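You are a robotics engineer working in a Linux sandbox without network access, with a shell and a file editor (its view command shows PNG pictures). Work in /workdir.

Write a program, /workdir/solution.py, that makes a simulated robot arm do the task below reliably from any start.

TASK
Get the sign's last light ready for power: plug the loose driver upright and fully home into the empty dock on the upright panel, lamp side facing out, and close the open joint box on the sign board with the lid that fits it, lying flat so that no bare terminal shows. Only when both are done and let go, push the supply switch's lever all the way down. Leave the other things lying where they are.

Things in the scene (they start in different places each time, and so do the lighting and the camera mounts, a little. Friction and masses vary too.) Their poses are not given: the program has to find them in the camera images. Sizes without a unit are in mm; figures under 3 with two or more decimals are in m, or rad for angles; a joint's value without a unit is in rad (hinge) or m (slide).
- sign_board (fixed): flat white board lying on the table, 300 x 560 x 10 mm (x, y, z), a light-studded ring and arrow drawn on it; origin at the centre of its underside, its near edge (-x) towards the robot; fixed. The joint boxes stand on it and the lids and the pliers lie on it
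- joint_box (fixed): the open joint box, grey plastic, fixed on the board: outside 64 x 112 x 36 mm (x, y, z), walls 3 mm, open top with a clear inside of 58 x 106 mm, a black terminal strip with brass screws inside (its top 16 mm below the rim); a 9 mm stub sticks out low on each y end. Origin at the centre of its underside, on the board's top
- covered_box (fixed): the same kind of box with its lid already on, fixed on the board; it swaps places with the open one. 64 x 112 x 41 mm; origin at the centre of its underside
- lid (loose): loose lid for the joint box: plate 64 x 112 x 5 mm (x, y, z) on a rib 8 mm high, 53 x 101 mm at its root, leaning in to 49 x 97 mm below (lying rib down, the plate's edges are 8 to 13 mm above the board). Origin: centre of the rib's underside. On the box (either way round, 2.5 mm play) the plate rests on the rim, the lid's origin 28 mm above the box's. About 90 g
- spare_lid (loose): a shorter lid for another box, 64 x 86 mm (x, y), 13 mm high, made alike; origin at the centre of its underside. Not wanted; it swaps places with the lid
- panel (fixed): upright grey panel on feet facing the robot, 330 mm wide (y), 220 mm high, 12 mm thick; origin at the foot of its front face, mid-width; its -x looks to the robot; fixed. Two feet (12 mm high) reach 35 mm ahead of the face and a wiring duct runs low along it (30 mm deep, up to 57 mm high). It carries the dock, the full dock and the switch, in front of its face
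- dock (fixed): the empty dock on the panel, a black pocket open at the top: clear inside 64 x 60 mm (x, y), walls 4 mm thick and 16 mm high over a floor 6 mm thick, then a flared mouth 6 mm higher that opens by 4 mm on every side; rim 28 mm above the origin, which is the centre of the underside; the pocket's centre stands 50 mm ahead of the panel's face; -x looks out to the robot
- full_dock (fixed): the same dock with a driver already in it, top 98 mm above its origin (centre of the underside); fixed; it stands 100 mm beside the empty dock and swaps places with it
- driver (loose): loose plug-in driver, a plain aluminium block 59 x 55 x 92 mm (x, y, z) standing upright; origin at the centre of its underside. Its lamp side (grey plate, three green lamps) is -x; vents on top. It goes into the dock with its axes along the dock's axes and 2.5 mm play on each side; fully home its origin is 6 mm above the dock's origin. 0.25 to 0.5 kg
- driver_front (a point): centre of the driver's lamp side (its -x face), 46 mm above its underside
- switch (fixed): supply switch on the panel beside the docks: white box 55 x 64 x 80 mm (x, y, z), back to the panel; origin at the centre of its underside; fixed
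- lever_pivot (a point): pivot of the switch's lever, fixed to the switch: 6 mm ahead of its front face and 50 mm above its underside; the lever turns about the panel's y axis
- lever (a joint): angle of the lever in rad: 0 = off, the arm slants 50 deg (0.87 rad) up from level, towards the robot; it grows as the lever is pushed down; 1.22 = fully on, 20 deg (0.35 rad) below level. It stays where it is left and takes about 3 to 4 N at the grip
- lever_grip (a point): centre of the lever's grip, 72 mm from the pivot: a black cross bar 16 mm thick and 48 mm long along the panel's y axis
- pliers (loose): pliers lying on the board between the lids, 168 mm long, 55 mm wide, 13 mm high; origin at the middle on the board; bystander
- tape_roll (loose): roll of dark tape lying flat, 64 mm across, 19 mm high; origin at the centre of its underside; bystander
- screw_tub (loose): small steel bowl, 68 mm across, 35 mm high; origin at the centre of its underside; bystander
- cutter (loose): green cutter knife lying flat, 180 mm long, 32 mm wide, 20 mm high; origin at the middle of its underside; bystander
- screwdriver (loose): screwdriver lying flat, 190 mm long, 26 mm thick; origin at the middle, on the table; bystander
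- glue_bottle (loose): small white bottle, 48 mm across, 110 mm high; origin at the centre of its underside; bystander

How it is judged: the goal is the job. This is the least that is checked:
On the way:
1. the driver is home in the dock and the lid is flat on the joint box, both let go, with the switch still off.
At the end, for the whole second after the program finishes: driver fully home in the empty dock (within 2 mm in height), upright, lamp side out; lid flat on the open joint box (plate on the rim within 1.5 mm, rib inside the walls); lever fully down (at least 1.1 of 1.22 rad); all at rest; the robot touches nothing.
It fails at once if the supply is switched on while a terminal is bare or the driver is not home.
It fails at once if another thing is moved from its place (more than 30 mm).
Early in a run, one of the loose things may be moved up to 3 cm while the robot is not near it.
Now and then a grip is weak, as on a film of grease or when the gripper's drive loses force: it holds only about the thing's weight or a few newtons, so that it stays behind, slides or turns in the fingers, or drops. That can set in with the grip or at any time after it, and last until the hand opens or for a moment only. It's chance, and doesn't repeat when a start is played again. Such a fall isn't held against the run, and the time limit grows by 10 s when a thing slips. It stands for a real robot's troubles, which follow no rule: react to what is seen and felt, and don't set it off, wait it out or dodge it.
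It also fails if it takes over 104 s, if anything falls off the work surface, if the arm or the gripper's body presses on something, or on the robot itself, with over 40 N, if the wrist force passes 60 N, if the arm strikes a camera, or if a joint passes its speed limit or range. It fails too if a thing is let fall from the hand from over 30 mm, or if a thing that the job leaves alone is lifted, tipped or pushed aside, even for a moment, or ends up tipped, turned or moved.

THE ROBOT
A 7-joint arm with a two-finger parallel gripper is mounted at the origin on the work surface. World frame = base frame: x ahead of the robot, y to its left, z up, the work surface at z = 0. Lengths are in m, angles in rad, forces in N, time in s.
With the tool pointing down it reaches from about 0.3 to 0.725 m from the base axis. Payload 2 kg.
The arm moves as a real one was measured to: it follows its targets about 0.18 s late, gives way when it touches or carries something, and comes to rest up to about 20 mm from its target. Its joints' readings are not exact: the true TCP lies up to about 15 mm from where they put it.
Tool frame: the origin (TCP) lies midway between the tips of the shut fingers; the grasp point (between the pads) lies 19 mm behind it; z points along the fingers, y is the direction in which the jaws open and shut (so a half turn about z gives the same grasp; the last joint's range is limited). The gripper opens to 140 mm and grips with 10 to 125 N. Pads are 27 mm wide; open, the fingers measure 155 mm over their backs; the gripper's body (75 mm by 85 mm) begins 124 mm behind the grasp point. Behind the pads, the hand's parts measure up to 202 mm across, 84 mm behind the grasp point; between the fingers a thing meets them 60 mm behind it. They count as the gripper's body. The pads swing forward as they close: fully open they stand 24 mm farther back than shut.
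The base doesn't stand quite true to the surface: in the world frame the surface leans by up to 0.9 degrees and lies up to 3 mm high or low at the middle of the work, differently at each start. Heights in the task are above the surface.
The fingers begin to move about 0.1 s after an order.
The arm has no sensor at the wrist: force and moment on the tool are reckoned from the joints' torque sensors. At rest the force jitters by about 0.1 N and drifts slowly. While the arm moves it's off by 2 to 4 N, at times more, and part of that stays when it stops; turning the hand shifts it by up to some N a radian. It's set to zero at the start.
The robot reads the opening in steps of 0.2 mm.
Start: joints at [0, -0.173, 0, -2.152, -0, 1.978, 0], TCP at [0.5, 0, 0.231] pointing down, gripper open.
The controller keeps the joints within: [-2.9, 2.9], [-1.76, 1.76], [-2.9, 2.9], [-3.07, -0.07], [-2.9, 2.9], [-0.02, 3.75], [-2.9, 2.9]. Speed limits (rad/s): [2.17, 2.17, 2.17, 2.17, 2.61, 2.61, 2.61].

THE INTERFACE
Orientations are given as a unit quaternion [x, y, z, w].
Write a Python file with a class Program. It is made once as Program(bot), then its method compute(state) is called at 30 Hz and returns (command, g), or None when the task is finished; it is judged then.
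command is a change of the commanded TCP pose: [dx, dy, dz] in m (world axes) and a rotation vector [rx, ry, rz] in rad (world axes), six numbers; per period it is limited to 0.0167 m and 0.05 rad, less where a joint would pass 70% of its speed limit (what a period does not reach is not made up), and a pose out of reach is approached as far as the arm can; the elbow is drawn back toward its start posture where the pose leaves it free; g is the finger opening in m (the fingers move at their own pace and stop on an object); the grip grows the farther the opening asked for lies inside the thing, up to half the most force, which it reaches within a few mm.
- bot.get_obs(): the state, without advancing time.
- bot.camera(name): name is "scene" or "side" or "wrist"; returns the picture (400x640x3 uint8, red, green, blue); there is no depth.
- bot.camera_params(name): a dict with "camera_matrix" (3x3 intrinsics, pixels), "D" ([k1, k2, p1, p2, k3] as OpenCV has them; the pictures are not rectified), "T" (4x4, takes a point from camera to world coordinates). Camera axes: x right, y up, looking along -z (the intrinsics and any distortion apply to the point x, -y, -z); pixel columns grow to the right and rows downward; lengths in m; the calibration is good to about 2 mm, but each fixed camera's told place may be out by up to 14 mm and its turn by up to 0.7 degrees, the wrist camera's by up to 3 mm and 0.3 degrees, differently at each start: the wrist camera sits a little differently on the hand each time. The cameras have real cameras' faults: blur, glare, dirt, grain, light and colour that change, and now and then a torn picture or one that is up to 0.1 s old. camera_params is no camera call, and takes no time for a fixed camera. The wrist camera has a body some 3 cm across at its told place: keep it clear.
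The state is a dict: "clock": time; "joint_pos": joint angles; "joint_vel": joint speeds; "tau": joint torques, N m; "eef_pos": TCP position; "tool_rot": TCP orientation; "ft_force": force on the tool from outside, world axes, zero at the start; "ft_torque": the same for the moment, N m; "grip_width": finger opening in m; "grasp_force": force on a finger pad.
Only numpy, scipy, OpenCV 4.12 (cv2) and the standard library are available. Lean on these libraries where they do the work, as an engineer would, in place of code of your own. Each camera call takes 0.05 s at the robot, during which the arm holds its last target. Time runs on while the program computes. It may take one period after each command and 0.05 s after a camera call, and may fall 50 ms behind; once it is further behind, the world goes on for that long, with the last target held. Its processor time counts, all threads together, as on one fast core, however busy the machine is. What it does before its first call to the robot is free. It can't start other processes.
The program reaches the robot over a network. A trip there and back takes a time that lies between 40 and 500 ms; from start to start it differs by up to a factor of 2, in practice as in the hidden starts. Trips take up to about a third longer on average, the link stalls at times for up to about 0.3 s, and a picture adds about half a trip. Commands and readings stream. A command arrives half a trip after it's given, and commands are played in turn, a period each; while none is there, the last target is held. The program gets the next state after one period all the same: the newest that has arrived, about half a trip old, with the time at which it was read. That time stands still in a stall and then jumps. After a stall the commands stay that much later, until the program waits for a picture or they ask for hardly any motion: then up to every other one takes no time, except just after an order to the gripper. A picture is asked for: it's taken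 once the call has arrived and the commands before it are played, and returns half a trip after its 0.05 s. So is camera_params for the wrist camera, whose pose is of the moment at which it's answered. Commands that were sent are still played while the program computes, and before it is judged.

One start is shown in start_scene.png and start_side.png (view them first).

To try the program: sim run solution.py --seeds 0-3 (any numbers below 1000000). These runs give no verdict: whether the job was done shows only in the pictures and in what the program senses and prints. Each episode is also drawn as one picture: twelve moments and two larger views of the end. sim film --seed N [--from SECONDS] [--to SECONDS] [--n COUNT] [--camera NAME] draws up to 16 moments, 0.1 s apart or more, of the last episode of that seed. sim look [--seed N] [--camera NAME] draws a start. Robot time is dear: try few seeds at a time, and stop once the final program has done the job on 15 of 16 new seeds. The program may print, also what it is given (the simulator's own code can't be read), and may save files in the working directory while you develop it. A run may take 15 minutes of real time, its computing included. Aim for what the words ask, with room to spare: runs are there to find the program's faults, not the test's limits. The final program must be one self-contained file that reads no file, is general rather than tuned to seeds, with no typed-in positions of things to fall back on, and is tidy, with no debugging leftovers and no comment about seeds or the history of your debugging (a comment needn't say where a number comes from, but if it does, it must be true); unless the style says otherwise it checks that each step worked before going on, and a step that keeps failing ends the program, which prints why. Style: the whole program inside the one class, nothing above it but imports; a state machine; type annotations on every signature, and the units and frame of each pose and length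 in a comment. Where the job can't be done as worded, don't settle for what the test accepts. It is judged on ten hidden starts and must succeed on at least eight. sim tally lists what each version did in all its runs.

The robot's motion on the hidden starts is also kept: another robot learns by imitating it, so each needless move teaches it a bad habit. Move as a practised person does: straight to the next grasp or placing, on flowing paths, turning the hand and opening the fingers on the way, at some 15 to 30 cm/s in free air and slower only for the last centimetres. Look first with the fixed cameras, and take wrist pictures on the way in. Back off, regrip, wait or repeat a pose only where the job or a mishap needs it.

View /workdir/start_scene.png

View /workdir/start_side.png

```bash
cd /workdir; ls -la; sim --help; sim run --help; sim look --help; sim film --help; nproc; python3 -V; python3 -c "import scipy,cv2,numpy;print(scipy.__version__,cv2.__version__,numpy.__version__)"; pip list 2>/dev/null
```

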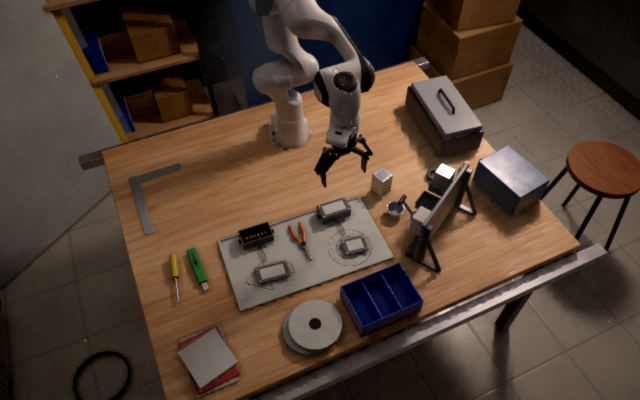

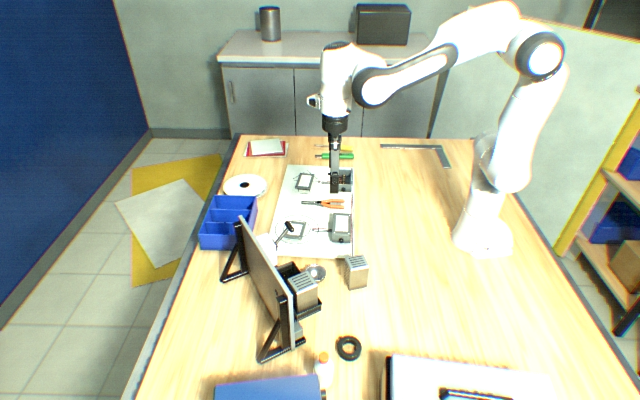

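```text
total 720
drwxr-xr-x  3 agent agent   4096 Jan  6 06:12 .
drwxr-xr-x 23 root  root    4096 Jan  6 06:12 ..
drwxr-xr-x  2 agent agent   4096 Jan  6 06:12 pics
-rw-r--r--  1 agent agent 378120 Jan  1  1970 start_scene.png
-rw-r--r--  1 agent agent 340069 Jan  1  1970 start_side.png
usage: sim [-h] {run,look,film,tally} ...

positional arguments:
  {run,look,film,tally}

options:
  -h, --help            show this help message and exit
usage: sim run [-h] [--seeds SEEDS] [--film] program

positional arguments:
  program

options:
  -h, --help     show this help message and exit
  --seeds SEEDS
  --film
usage: sim look [-h] [--seed SEED] [--camera CAMERA]

options:
  -h, --help       show this help message and exit
  --seed SEED
  --camera CAMERA
usage: sim film [-h] [--seed SEED] [--from START] [--to STOP] [--n N]
                [--camera CAMERA]

options:
  -h, --help       show this help message and exit
  --seed SEED
  --from START
  --to STOP
  --n N
  --camera CAMERA
4
Python 3.13.15
1.16.1 4.12.0 2.3.5
```

```bash
cd /workdir; for s in 0 1 2 3; do for c in scene side wrist; do sim look --seed $s --camera $c; done; done; ls -la pics; sim tally
```

```text
picture: /workdir/pics/look_1.png
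picture: /workdir/pics/look_2.png
picture: /workdir/pics/look_3.png
picture: /workdir/pics/look_4.png
picture: /workdir/pics/look_5.png
picture: /workdir/pics/look_6.png
picture: /workdir/pics/look_7.png
picture: /workdir/pics/look_8.png
picture: /workdir/pics/look_9.png
picture: /workdir/pics/look_10.png
picture: /workdir/pics/look_11.png
picture: /workdir/pics/look_12.png
total 3752
drwxr-xr-x 2 agent agent   4096 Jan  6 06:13 .
drwxr-xr-x 3 agent agent   4096 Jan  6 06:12 ..
-rw-r--r-- 1 agent agent 429712 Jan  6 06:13 look_1.png
-rw-r--r-- 1 agent agent 378690 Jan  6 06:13 look_10.png
-rw-r--r-- 1 agent agent 349805 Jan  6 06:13 look_11.png
-rw-r--r-- 1 agent agent 234814 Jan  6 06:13 look_12.png
-rw-r--r-- 1 agent agent 315342 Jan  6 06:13 look_2.png
-rw-r--r-- 1 agent agent 215299 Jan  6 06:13 look_3.png
-rw-r--r-- 1 agent agent 372068 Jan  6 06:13 look_4.png
-rw-r--r-- 1 agent agent 329057 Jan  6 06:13 look_5.png
-rw-r--r-- 1 agent agent 248675 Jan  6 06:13 look_6.png
-rw-r--r-- 1 agent agent 376138 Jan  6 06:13 look_7.png
-rw-r--r-- 1 agent agent 308530 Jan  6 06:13 look_8.png
-rw-r--r-- 1 agent agent 257758 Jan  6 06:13 look_9.png
no runs yet
```

```bash
cd /workdir; python3 -c "
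import cv2,numpy as np
im=[cv2.imread(f'pics/look_{i}.png') for i in range(1,13)]
print(im[0].shape)
cv2.imwrite('m.png',np.vstack([np.hstack(im[3*i:3*i+3]) for i in range(4)]))"
```

View /workdir/m.png

```text
(400, 640, 3)
```

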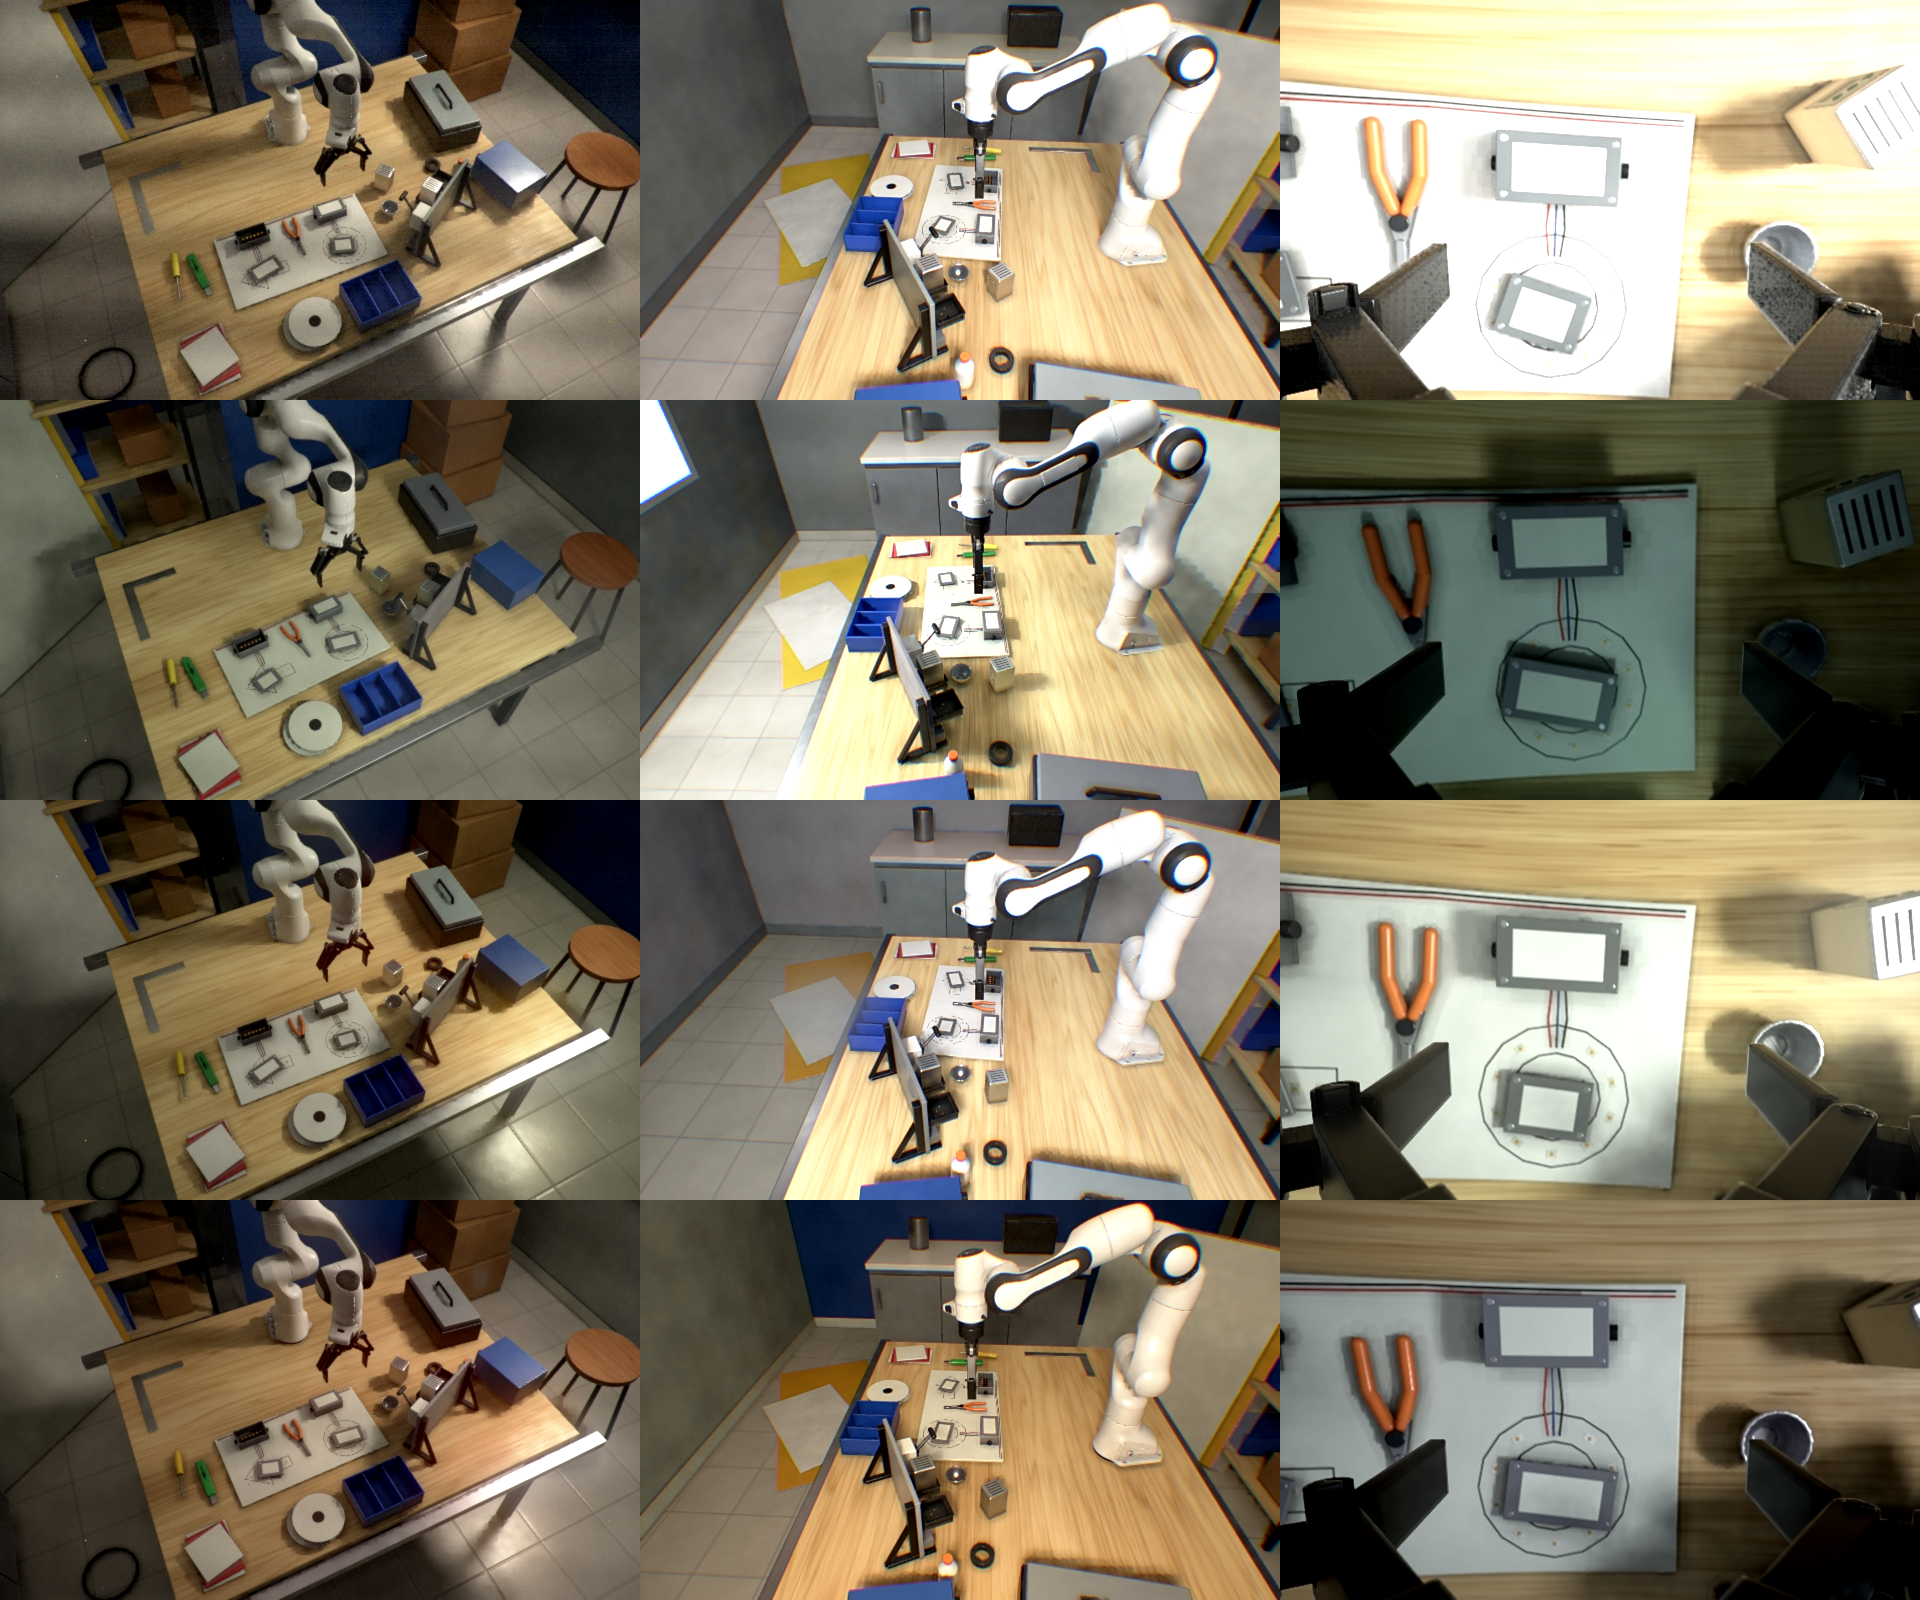

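```bash
cd /workdir; mkdir -p data; cat > probe0.py <<'E'
import numpy as np, pickle, time, os
class Program:
    def __init__(s,bot): s.bot=bot
    def compute(s,st):
        d={'st':st}
        for c in ('scene','side','wrist'):
            d[c]=s.bot.camera(c); d[c+'_p']=s.bot.camera_params(c); print(c,s.bot.get_obs()['clock'])
        n=len([f for f in os.listdir('data') if f.startswith('s0_')])
        pickle.dump(d,open(f'data/s0_{n}.pkl','wb'))
        np.set_printoptions(precision=4,suppress=True)
        print(st)
        for c in ('scene','side','wrist'): print(c,d[c+'_p'])
        return None
E
sim run probe0.py --seeds 0-1; ls data
for s in $(seq 4 19); do sim look --seed $s --camera side >/dev/null; done; python3 -c "
import cv2,numpy as np
im=[cv2.imread(f'pics/look_{i}.png')[130:400,160:480] for i in range(13,29)]
cv2.imwrite('m.png',cv2.resize(np.vstack([np.hstack(im[4*i:4*i+4]) for i in range(4)]),None,fx=1.5,fy=1.5))"
```

View /workdir/m.png

```text
seed 0: ran (2.07 s)
  peaks (forces smoothed over 0.04 s; joint_speed as a share of its limit): {'wrist_N': 0.04, 'joint_speed': 0.0}
  printed:
    scene 0.1583
    side 0.3833
    wrist 0.725
    {'clock': 0.0, 'joint_pos': array([-0.    , -0.1739,  0.    , -2.1551, -0.    ,  1.9785,  0.    ]), 'joint_vel': array([-0.0013, -0.0002, -0.0007,  0.0004,  0.0012,  0.0017,  0.0003]), 'tau': array([ -0.2435, -25.7853,  -0.406 ,  24.2428,   0.6404,   2.6429,
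             0.0411]), 'eef_pos': array([0.4987, 0.    , 0.2299]), 'tool_rot': array([ 1.    , -0.    , -0.0013,  0.    ]), 'ft_force': array([0., 0., 0.]), 'ft_torque': array([-0.0043, -0.0028, -0.0065]), 'grasp_force': 0.0, 'grip_width': 0.139957}
    scene {'camera_matrix': array([[502.8889,   0.    , 334.5   ],
           [  0.    , 502.8889, 212.0556],
           [  0.    ,   0.    ,   1.    ]]), 'D': array([-0.0103,  0.    ,  0.    ,  0.    ,  0.    ]), 'T': array([[ 0.4363, -0.7228,  0.5359,  1.4692],
           [ 0.8997,  0.3415, -0.272 , -0.5149],
           [ 0.0136,  0.6008,  0.7993,  1.5471],
           [ 0.    ,  0.    ,  0.    ,  1.    ]])}
    side {'camera_matrix': array([[382.3,   0. , 320.9],
           [  0. , 382.3, 198.3],
           [  0. ,   0. ,   1. ]]), 'D': array([0., 0., 0., 0., 0.]), 'T': array([[-0.9985,  0.0486, -0.0268,  0.5116],
           [-0.0509, -0.6095,  0.7912,  0.974 ],
           [ 0.0221,  0.7913,  0.611 ,  0.9213],
           [ 0.    ,  0.    ,  0.    ,  1.    ]])}
    wrist {'camera_matrix': array([[434.75,   0.  , 322.44],
           [  0.  , 434.75, 211.31],
           [  0.  ,   0.  ,   1.  ]]), 'D': array([0.1531, 0.    , 0.    , 0.    , 0.    ]), 'T': array([[-0.0004, -0.9801, -0.1985,  0.432 ],
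           [ 1.    , -0.0003, -0.0007,  0.001 ],
           [ 0.0006, -0.1985,  0.9801,  0.4547],
           [ 0.    ,  0.    ,  0.    ,  1.    ]])}
seed 1: ran (1.94 s)
  peaks (forces smoothed over 0.04 s; joint_speed as a share of its limit): {'wrist_N': 0.03, 'joint_speed': 0.0}
  printed:
    scene 0.1333
    side 0.3333
    wrist 0.6
    {'clock': 0.0, 'joint_pos': array([ 0.    , -0.1739,  0.    , -2.1551,  0.    ,  1.9785, -0.    ]), 'joint_vel': array([-0.001 , -0.    ,  0.001 ,  0.0009,  0.0006,  0.0009,  0.0004]), 'tau': array([ -0.0169, -25.4041,  -0.1275,  24.3468,   0.6804,   2.6834,
             0.0403]), 'eef_pos': array([0.4987, 0.    , 0.2299]), 'tool_rot': array([ 1.    ,  0.    , -0.0013, -0.    ]), 'ft_force': array([0., 0., 0.]), 'ft_torque': array([ 0.0064, -0.0146,  0.0043]), 'grasp_force': 0.0, 'grip_width': 0.139957}
    scene {'camera_matrix': array([[502.8889,   0.    , 334.5   ],
           [  0.    , 502.8889, 212.0556],
           [  0.    ,   0.    ,   1.    ]]), 'D': array([-0.0103,  0.    ,  0.    ,  0.    ,  0.    ]), 'T': array([[ 0.4512, -0.7047,  0.5475,  1.4936],
           [ 0.8924,  0.3535, -0.2803, -0.5198],
           [ 0.0039,  0.6151,  0.7884,  1.491 ],
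           [ 0.    ,  0.    ,  0.    ,  1.    ]])}
    side {'camera_matrix': array([[382.3,   0. , 320.9],
           [  0. , 382.3, 198.3],
           [  0. ,   0. ,   1. ]]), 'D': array([0., 0., 0., 0., 0.]), 'T': array([[-0.9998,  0.0095, -0.0156,  0.5227],
           [-0.0182, -0.6056,  0.7956,  0.996 ],
           [-0.0019,  0.7958,  0.6056,  0.9247],
           [ 0.    ,  0.    ,  0.    ,  1.    ]])}
    wrist {'camera_matrix': array([[434.75,   0.  , 322.44],
           [  0.  , 434.75, 211.31],
           [  0.  ,   0.  ,   1.  ]]), 'D': array([0.1531, 0.    , 0.    , 0.    , 0.    ]), 'T': array([[-0.0004, -0.9801, -0.1985,  0.432 ],
           [ 1.    , -0.0003, -0.0007,  0.001 ],
           [ 0.0006, -0.1985,  0.9801,  0.4547],
           [ 0.    ,  0.    ,  0.    ,  1.    ]])}
2 run
s0_0.pkl
s0_1.pkl
```

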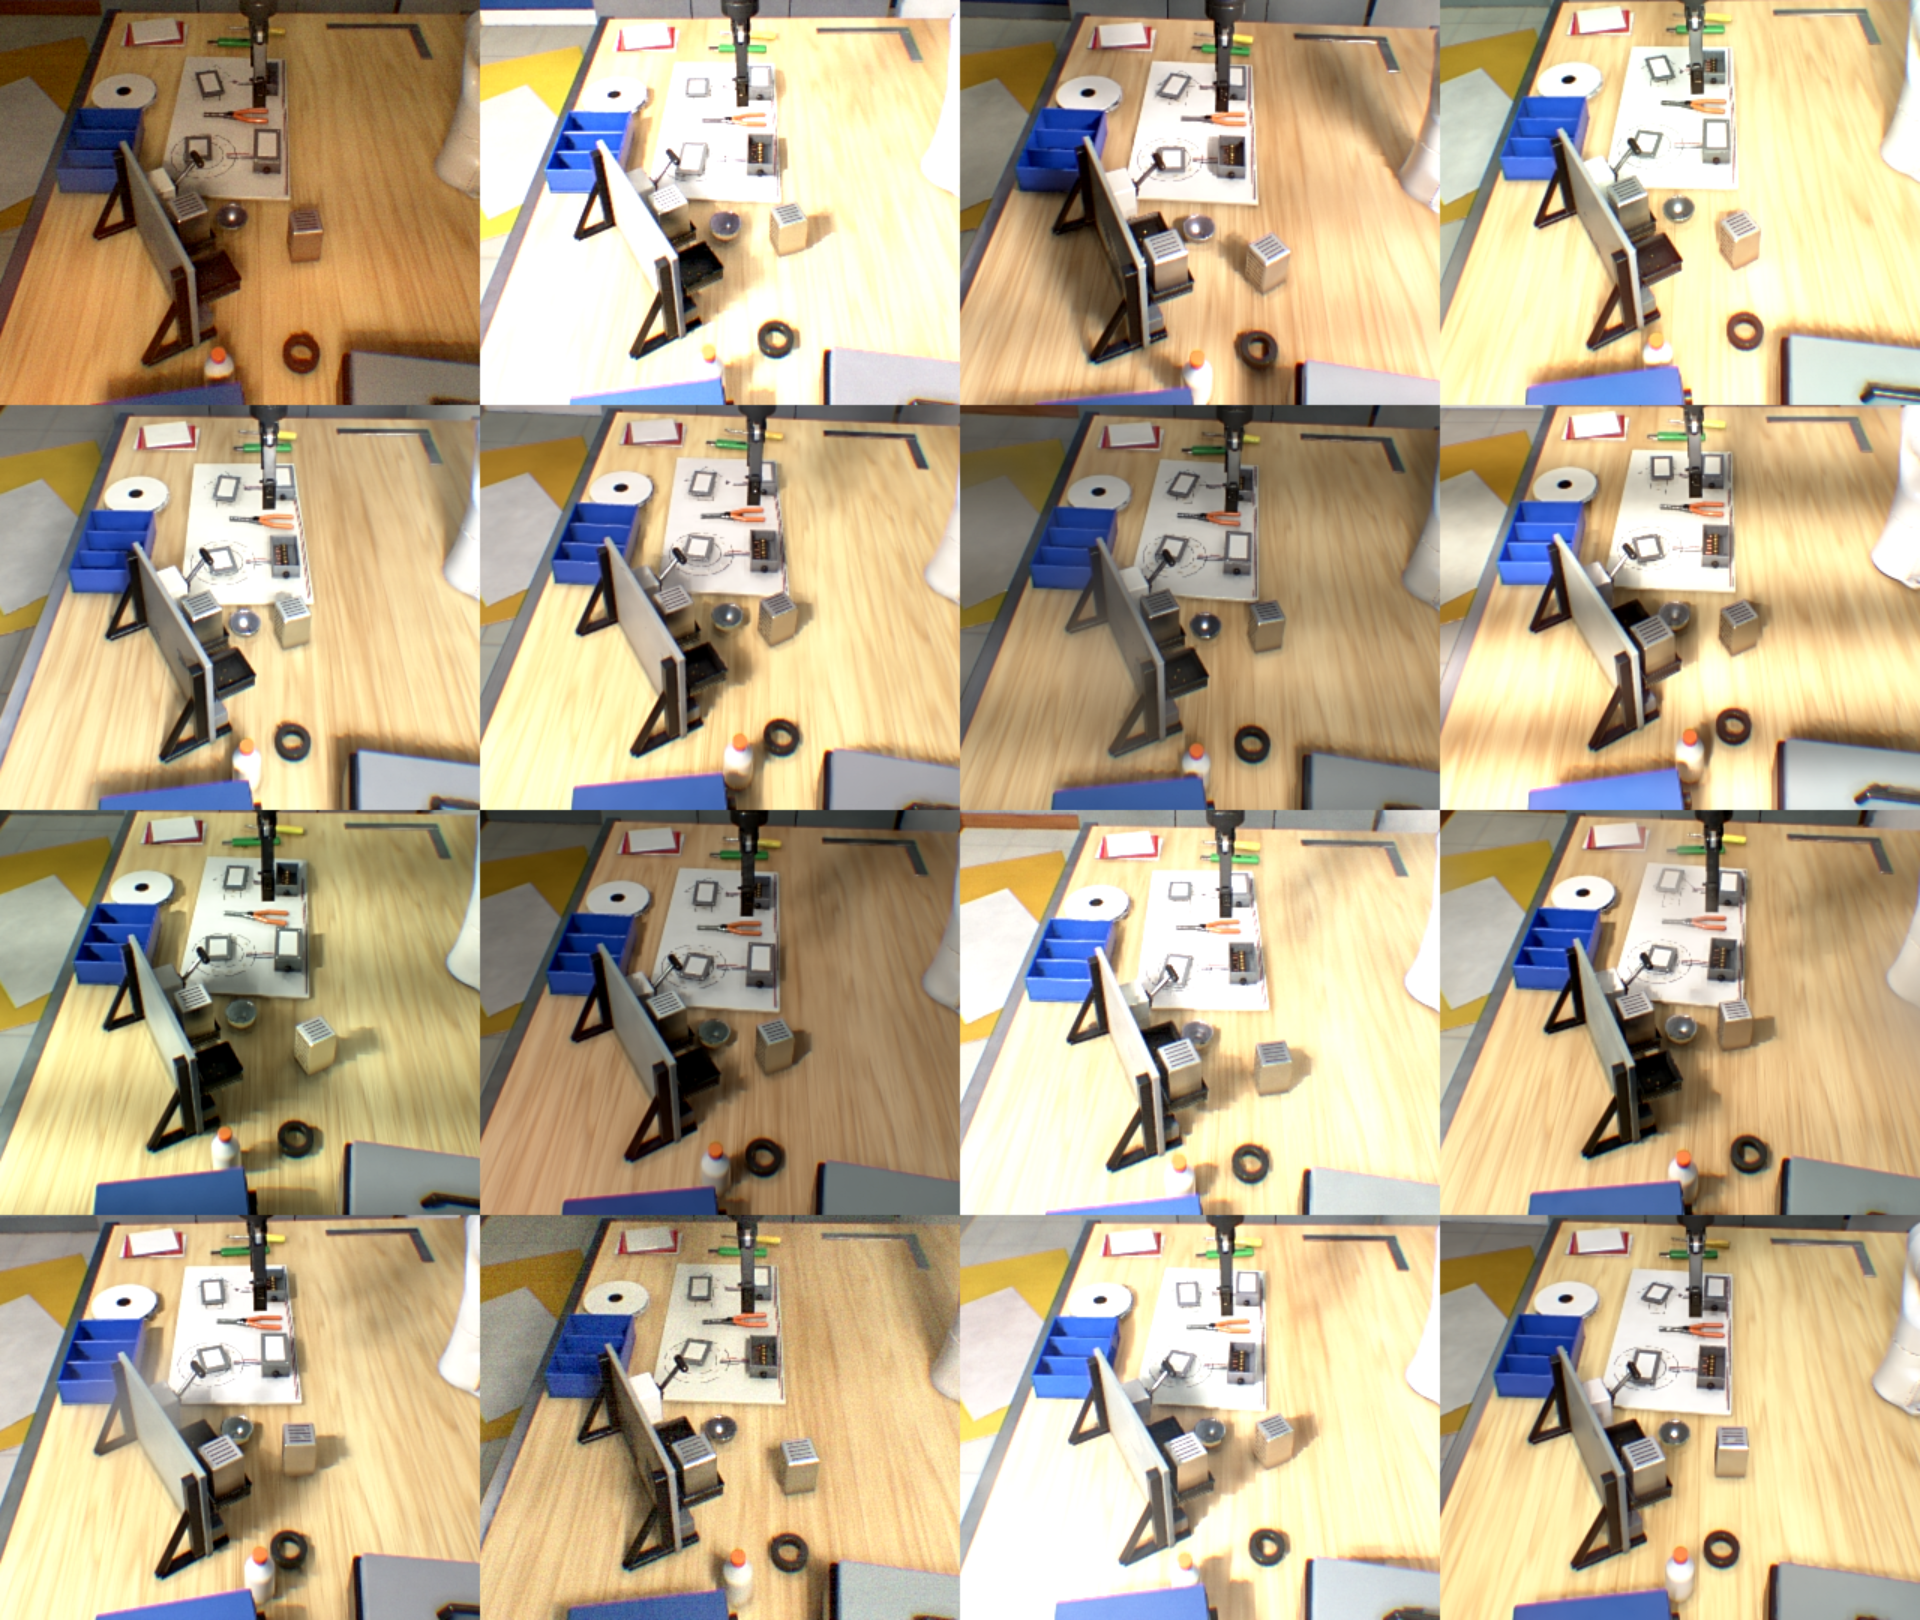

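```bash
cd /workdir; cat > util.py <<'E'
import numpy as np, cv2, pickle
np.set_printoptions(precision=4,suppress=True,linewidth=160)
def proj(p,P):
    T=p['T'];q=(np.asarray(P)-T[:3,3])@T[:3,:3]
    x=q[...,0]/-q[...,2];y=q[...,1]/q[...,2];k=1+p['D'][0]*(x*x+y*y);K=p['camera_matrix']
    return np.stack([K[0,0]*x*k+K[0,2],K[1,1]*y*k+K[1,2]],-1)
def ortho(im,p,z,x0,x1,y0,y1,r,grid=0.05):
    X,Y=np.meshgrid(np.arange(x0,x1,r),np.arange(y1,y0,-r))
    uv=proj(p,np.stack([X,Y,0*X+z],-1)).astype('f4')
    o=cv2.remap(im,uv[...,0],uv[...,1],cv2.INTER_CUBIC)[...,::-1].copy()
    if grid:
      for x in np.arange(np.ceil(x0/grid)*grid,x1,grid):
        for y in np.arange(np.ceil(y0/grid)*grid,y1,grid):
            cv2.circle(o,(int((x-x0)/r),int((y1-y)/r)),2,(0,0,255),-1)
      for x in np.arange(np.ceil(x0/grid)*grid,x1,grid): cv2.putText(o,'%.2f'%x,(int((x-x0)/r)-12,12),0,.35,(0,255,0))
      for y in np.arange(np.ceil(y0/grid)*grid,y1,grid): cv2.putText(o,'%.2f'%y,(0,int((y1-y)/r)+4),0,.35,(0,255,0))
    return o
E
python3 -c "
from util import *
d=pickle.load(open('data/s0_0.pkl','rb'))
cv2.imwrite('m.png',np.hstack([ortho(d[c],d[c+'_p'],z,.3,.8,-.5,.6,.001) for c,z in (('scene',.02),('side',.02),('scene',.22),('side',.22))]))"
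```

View /workdir/m.png

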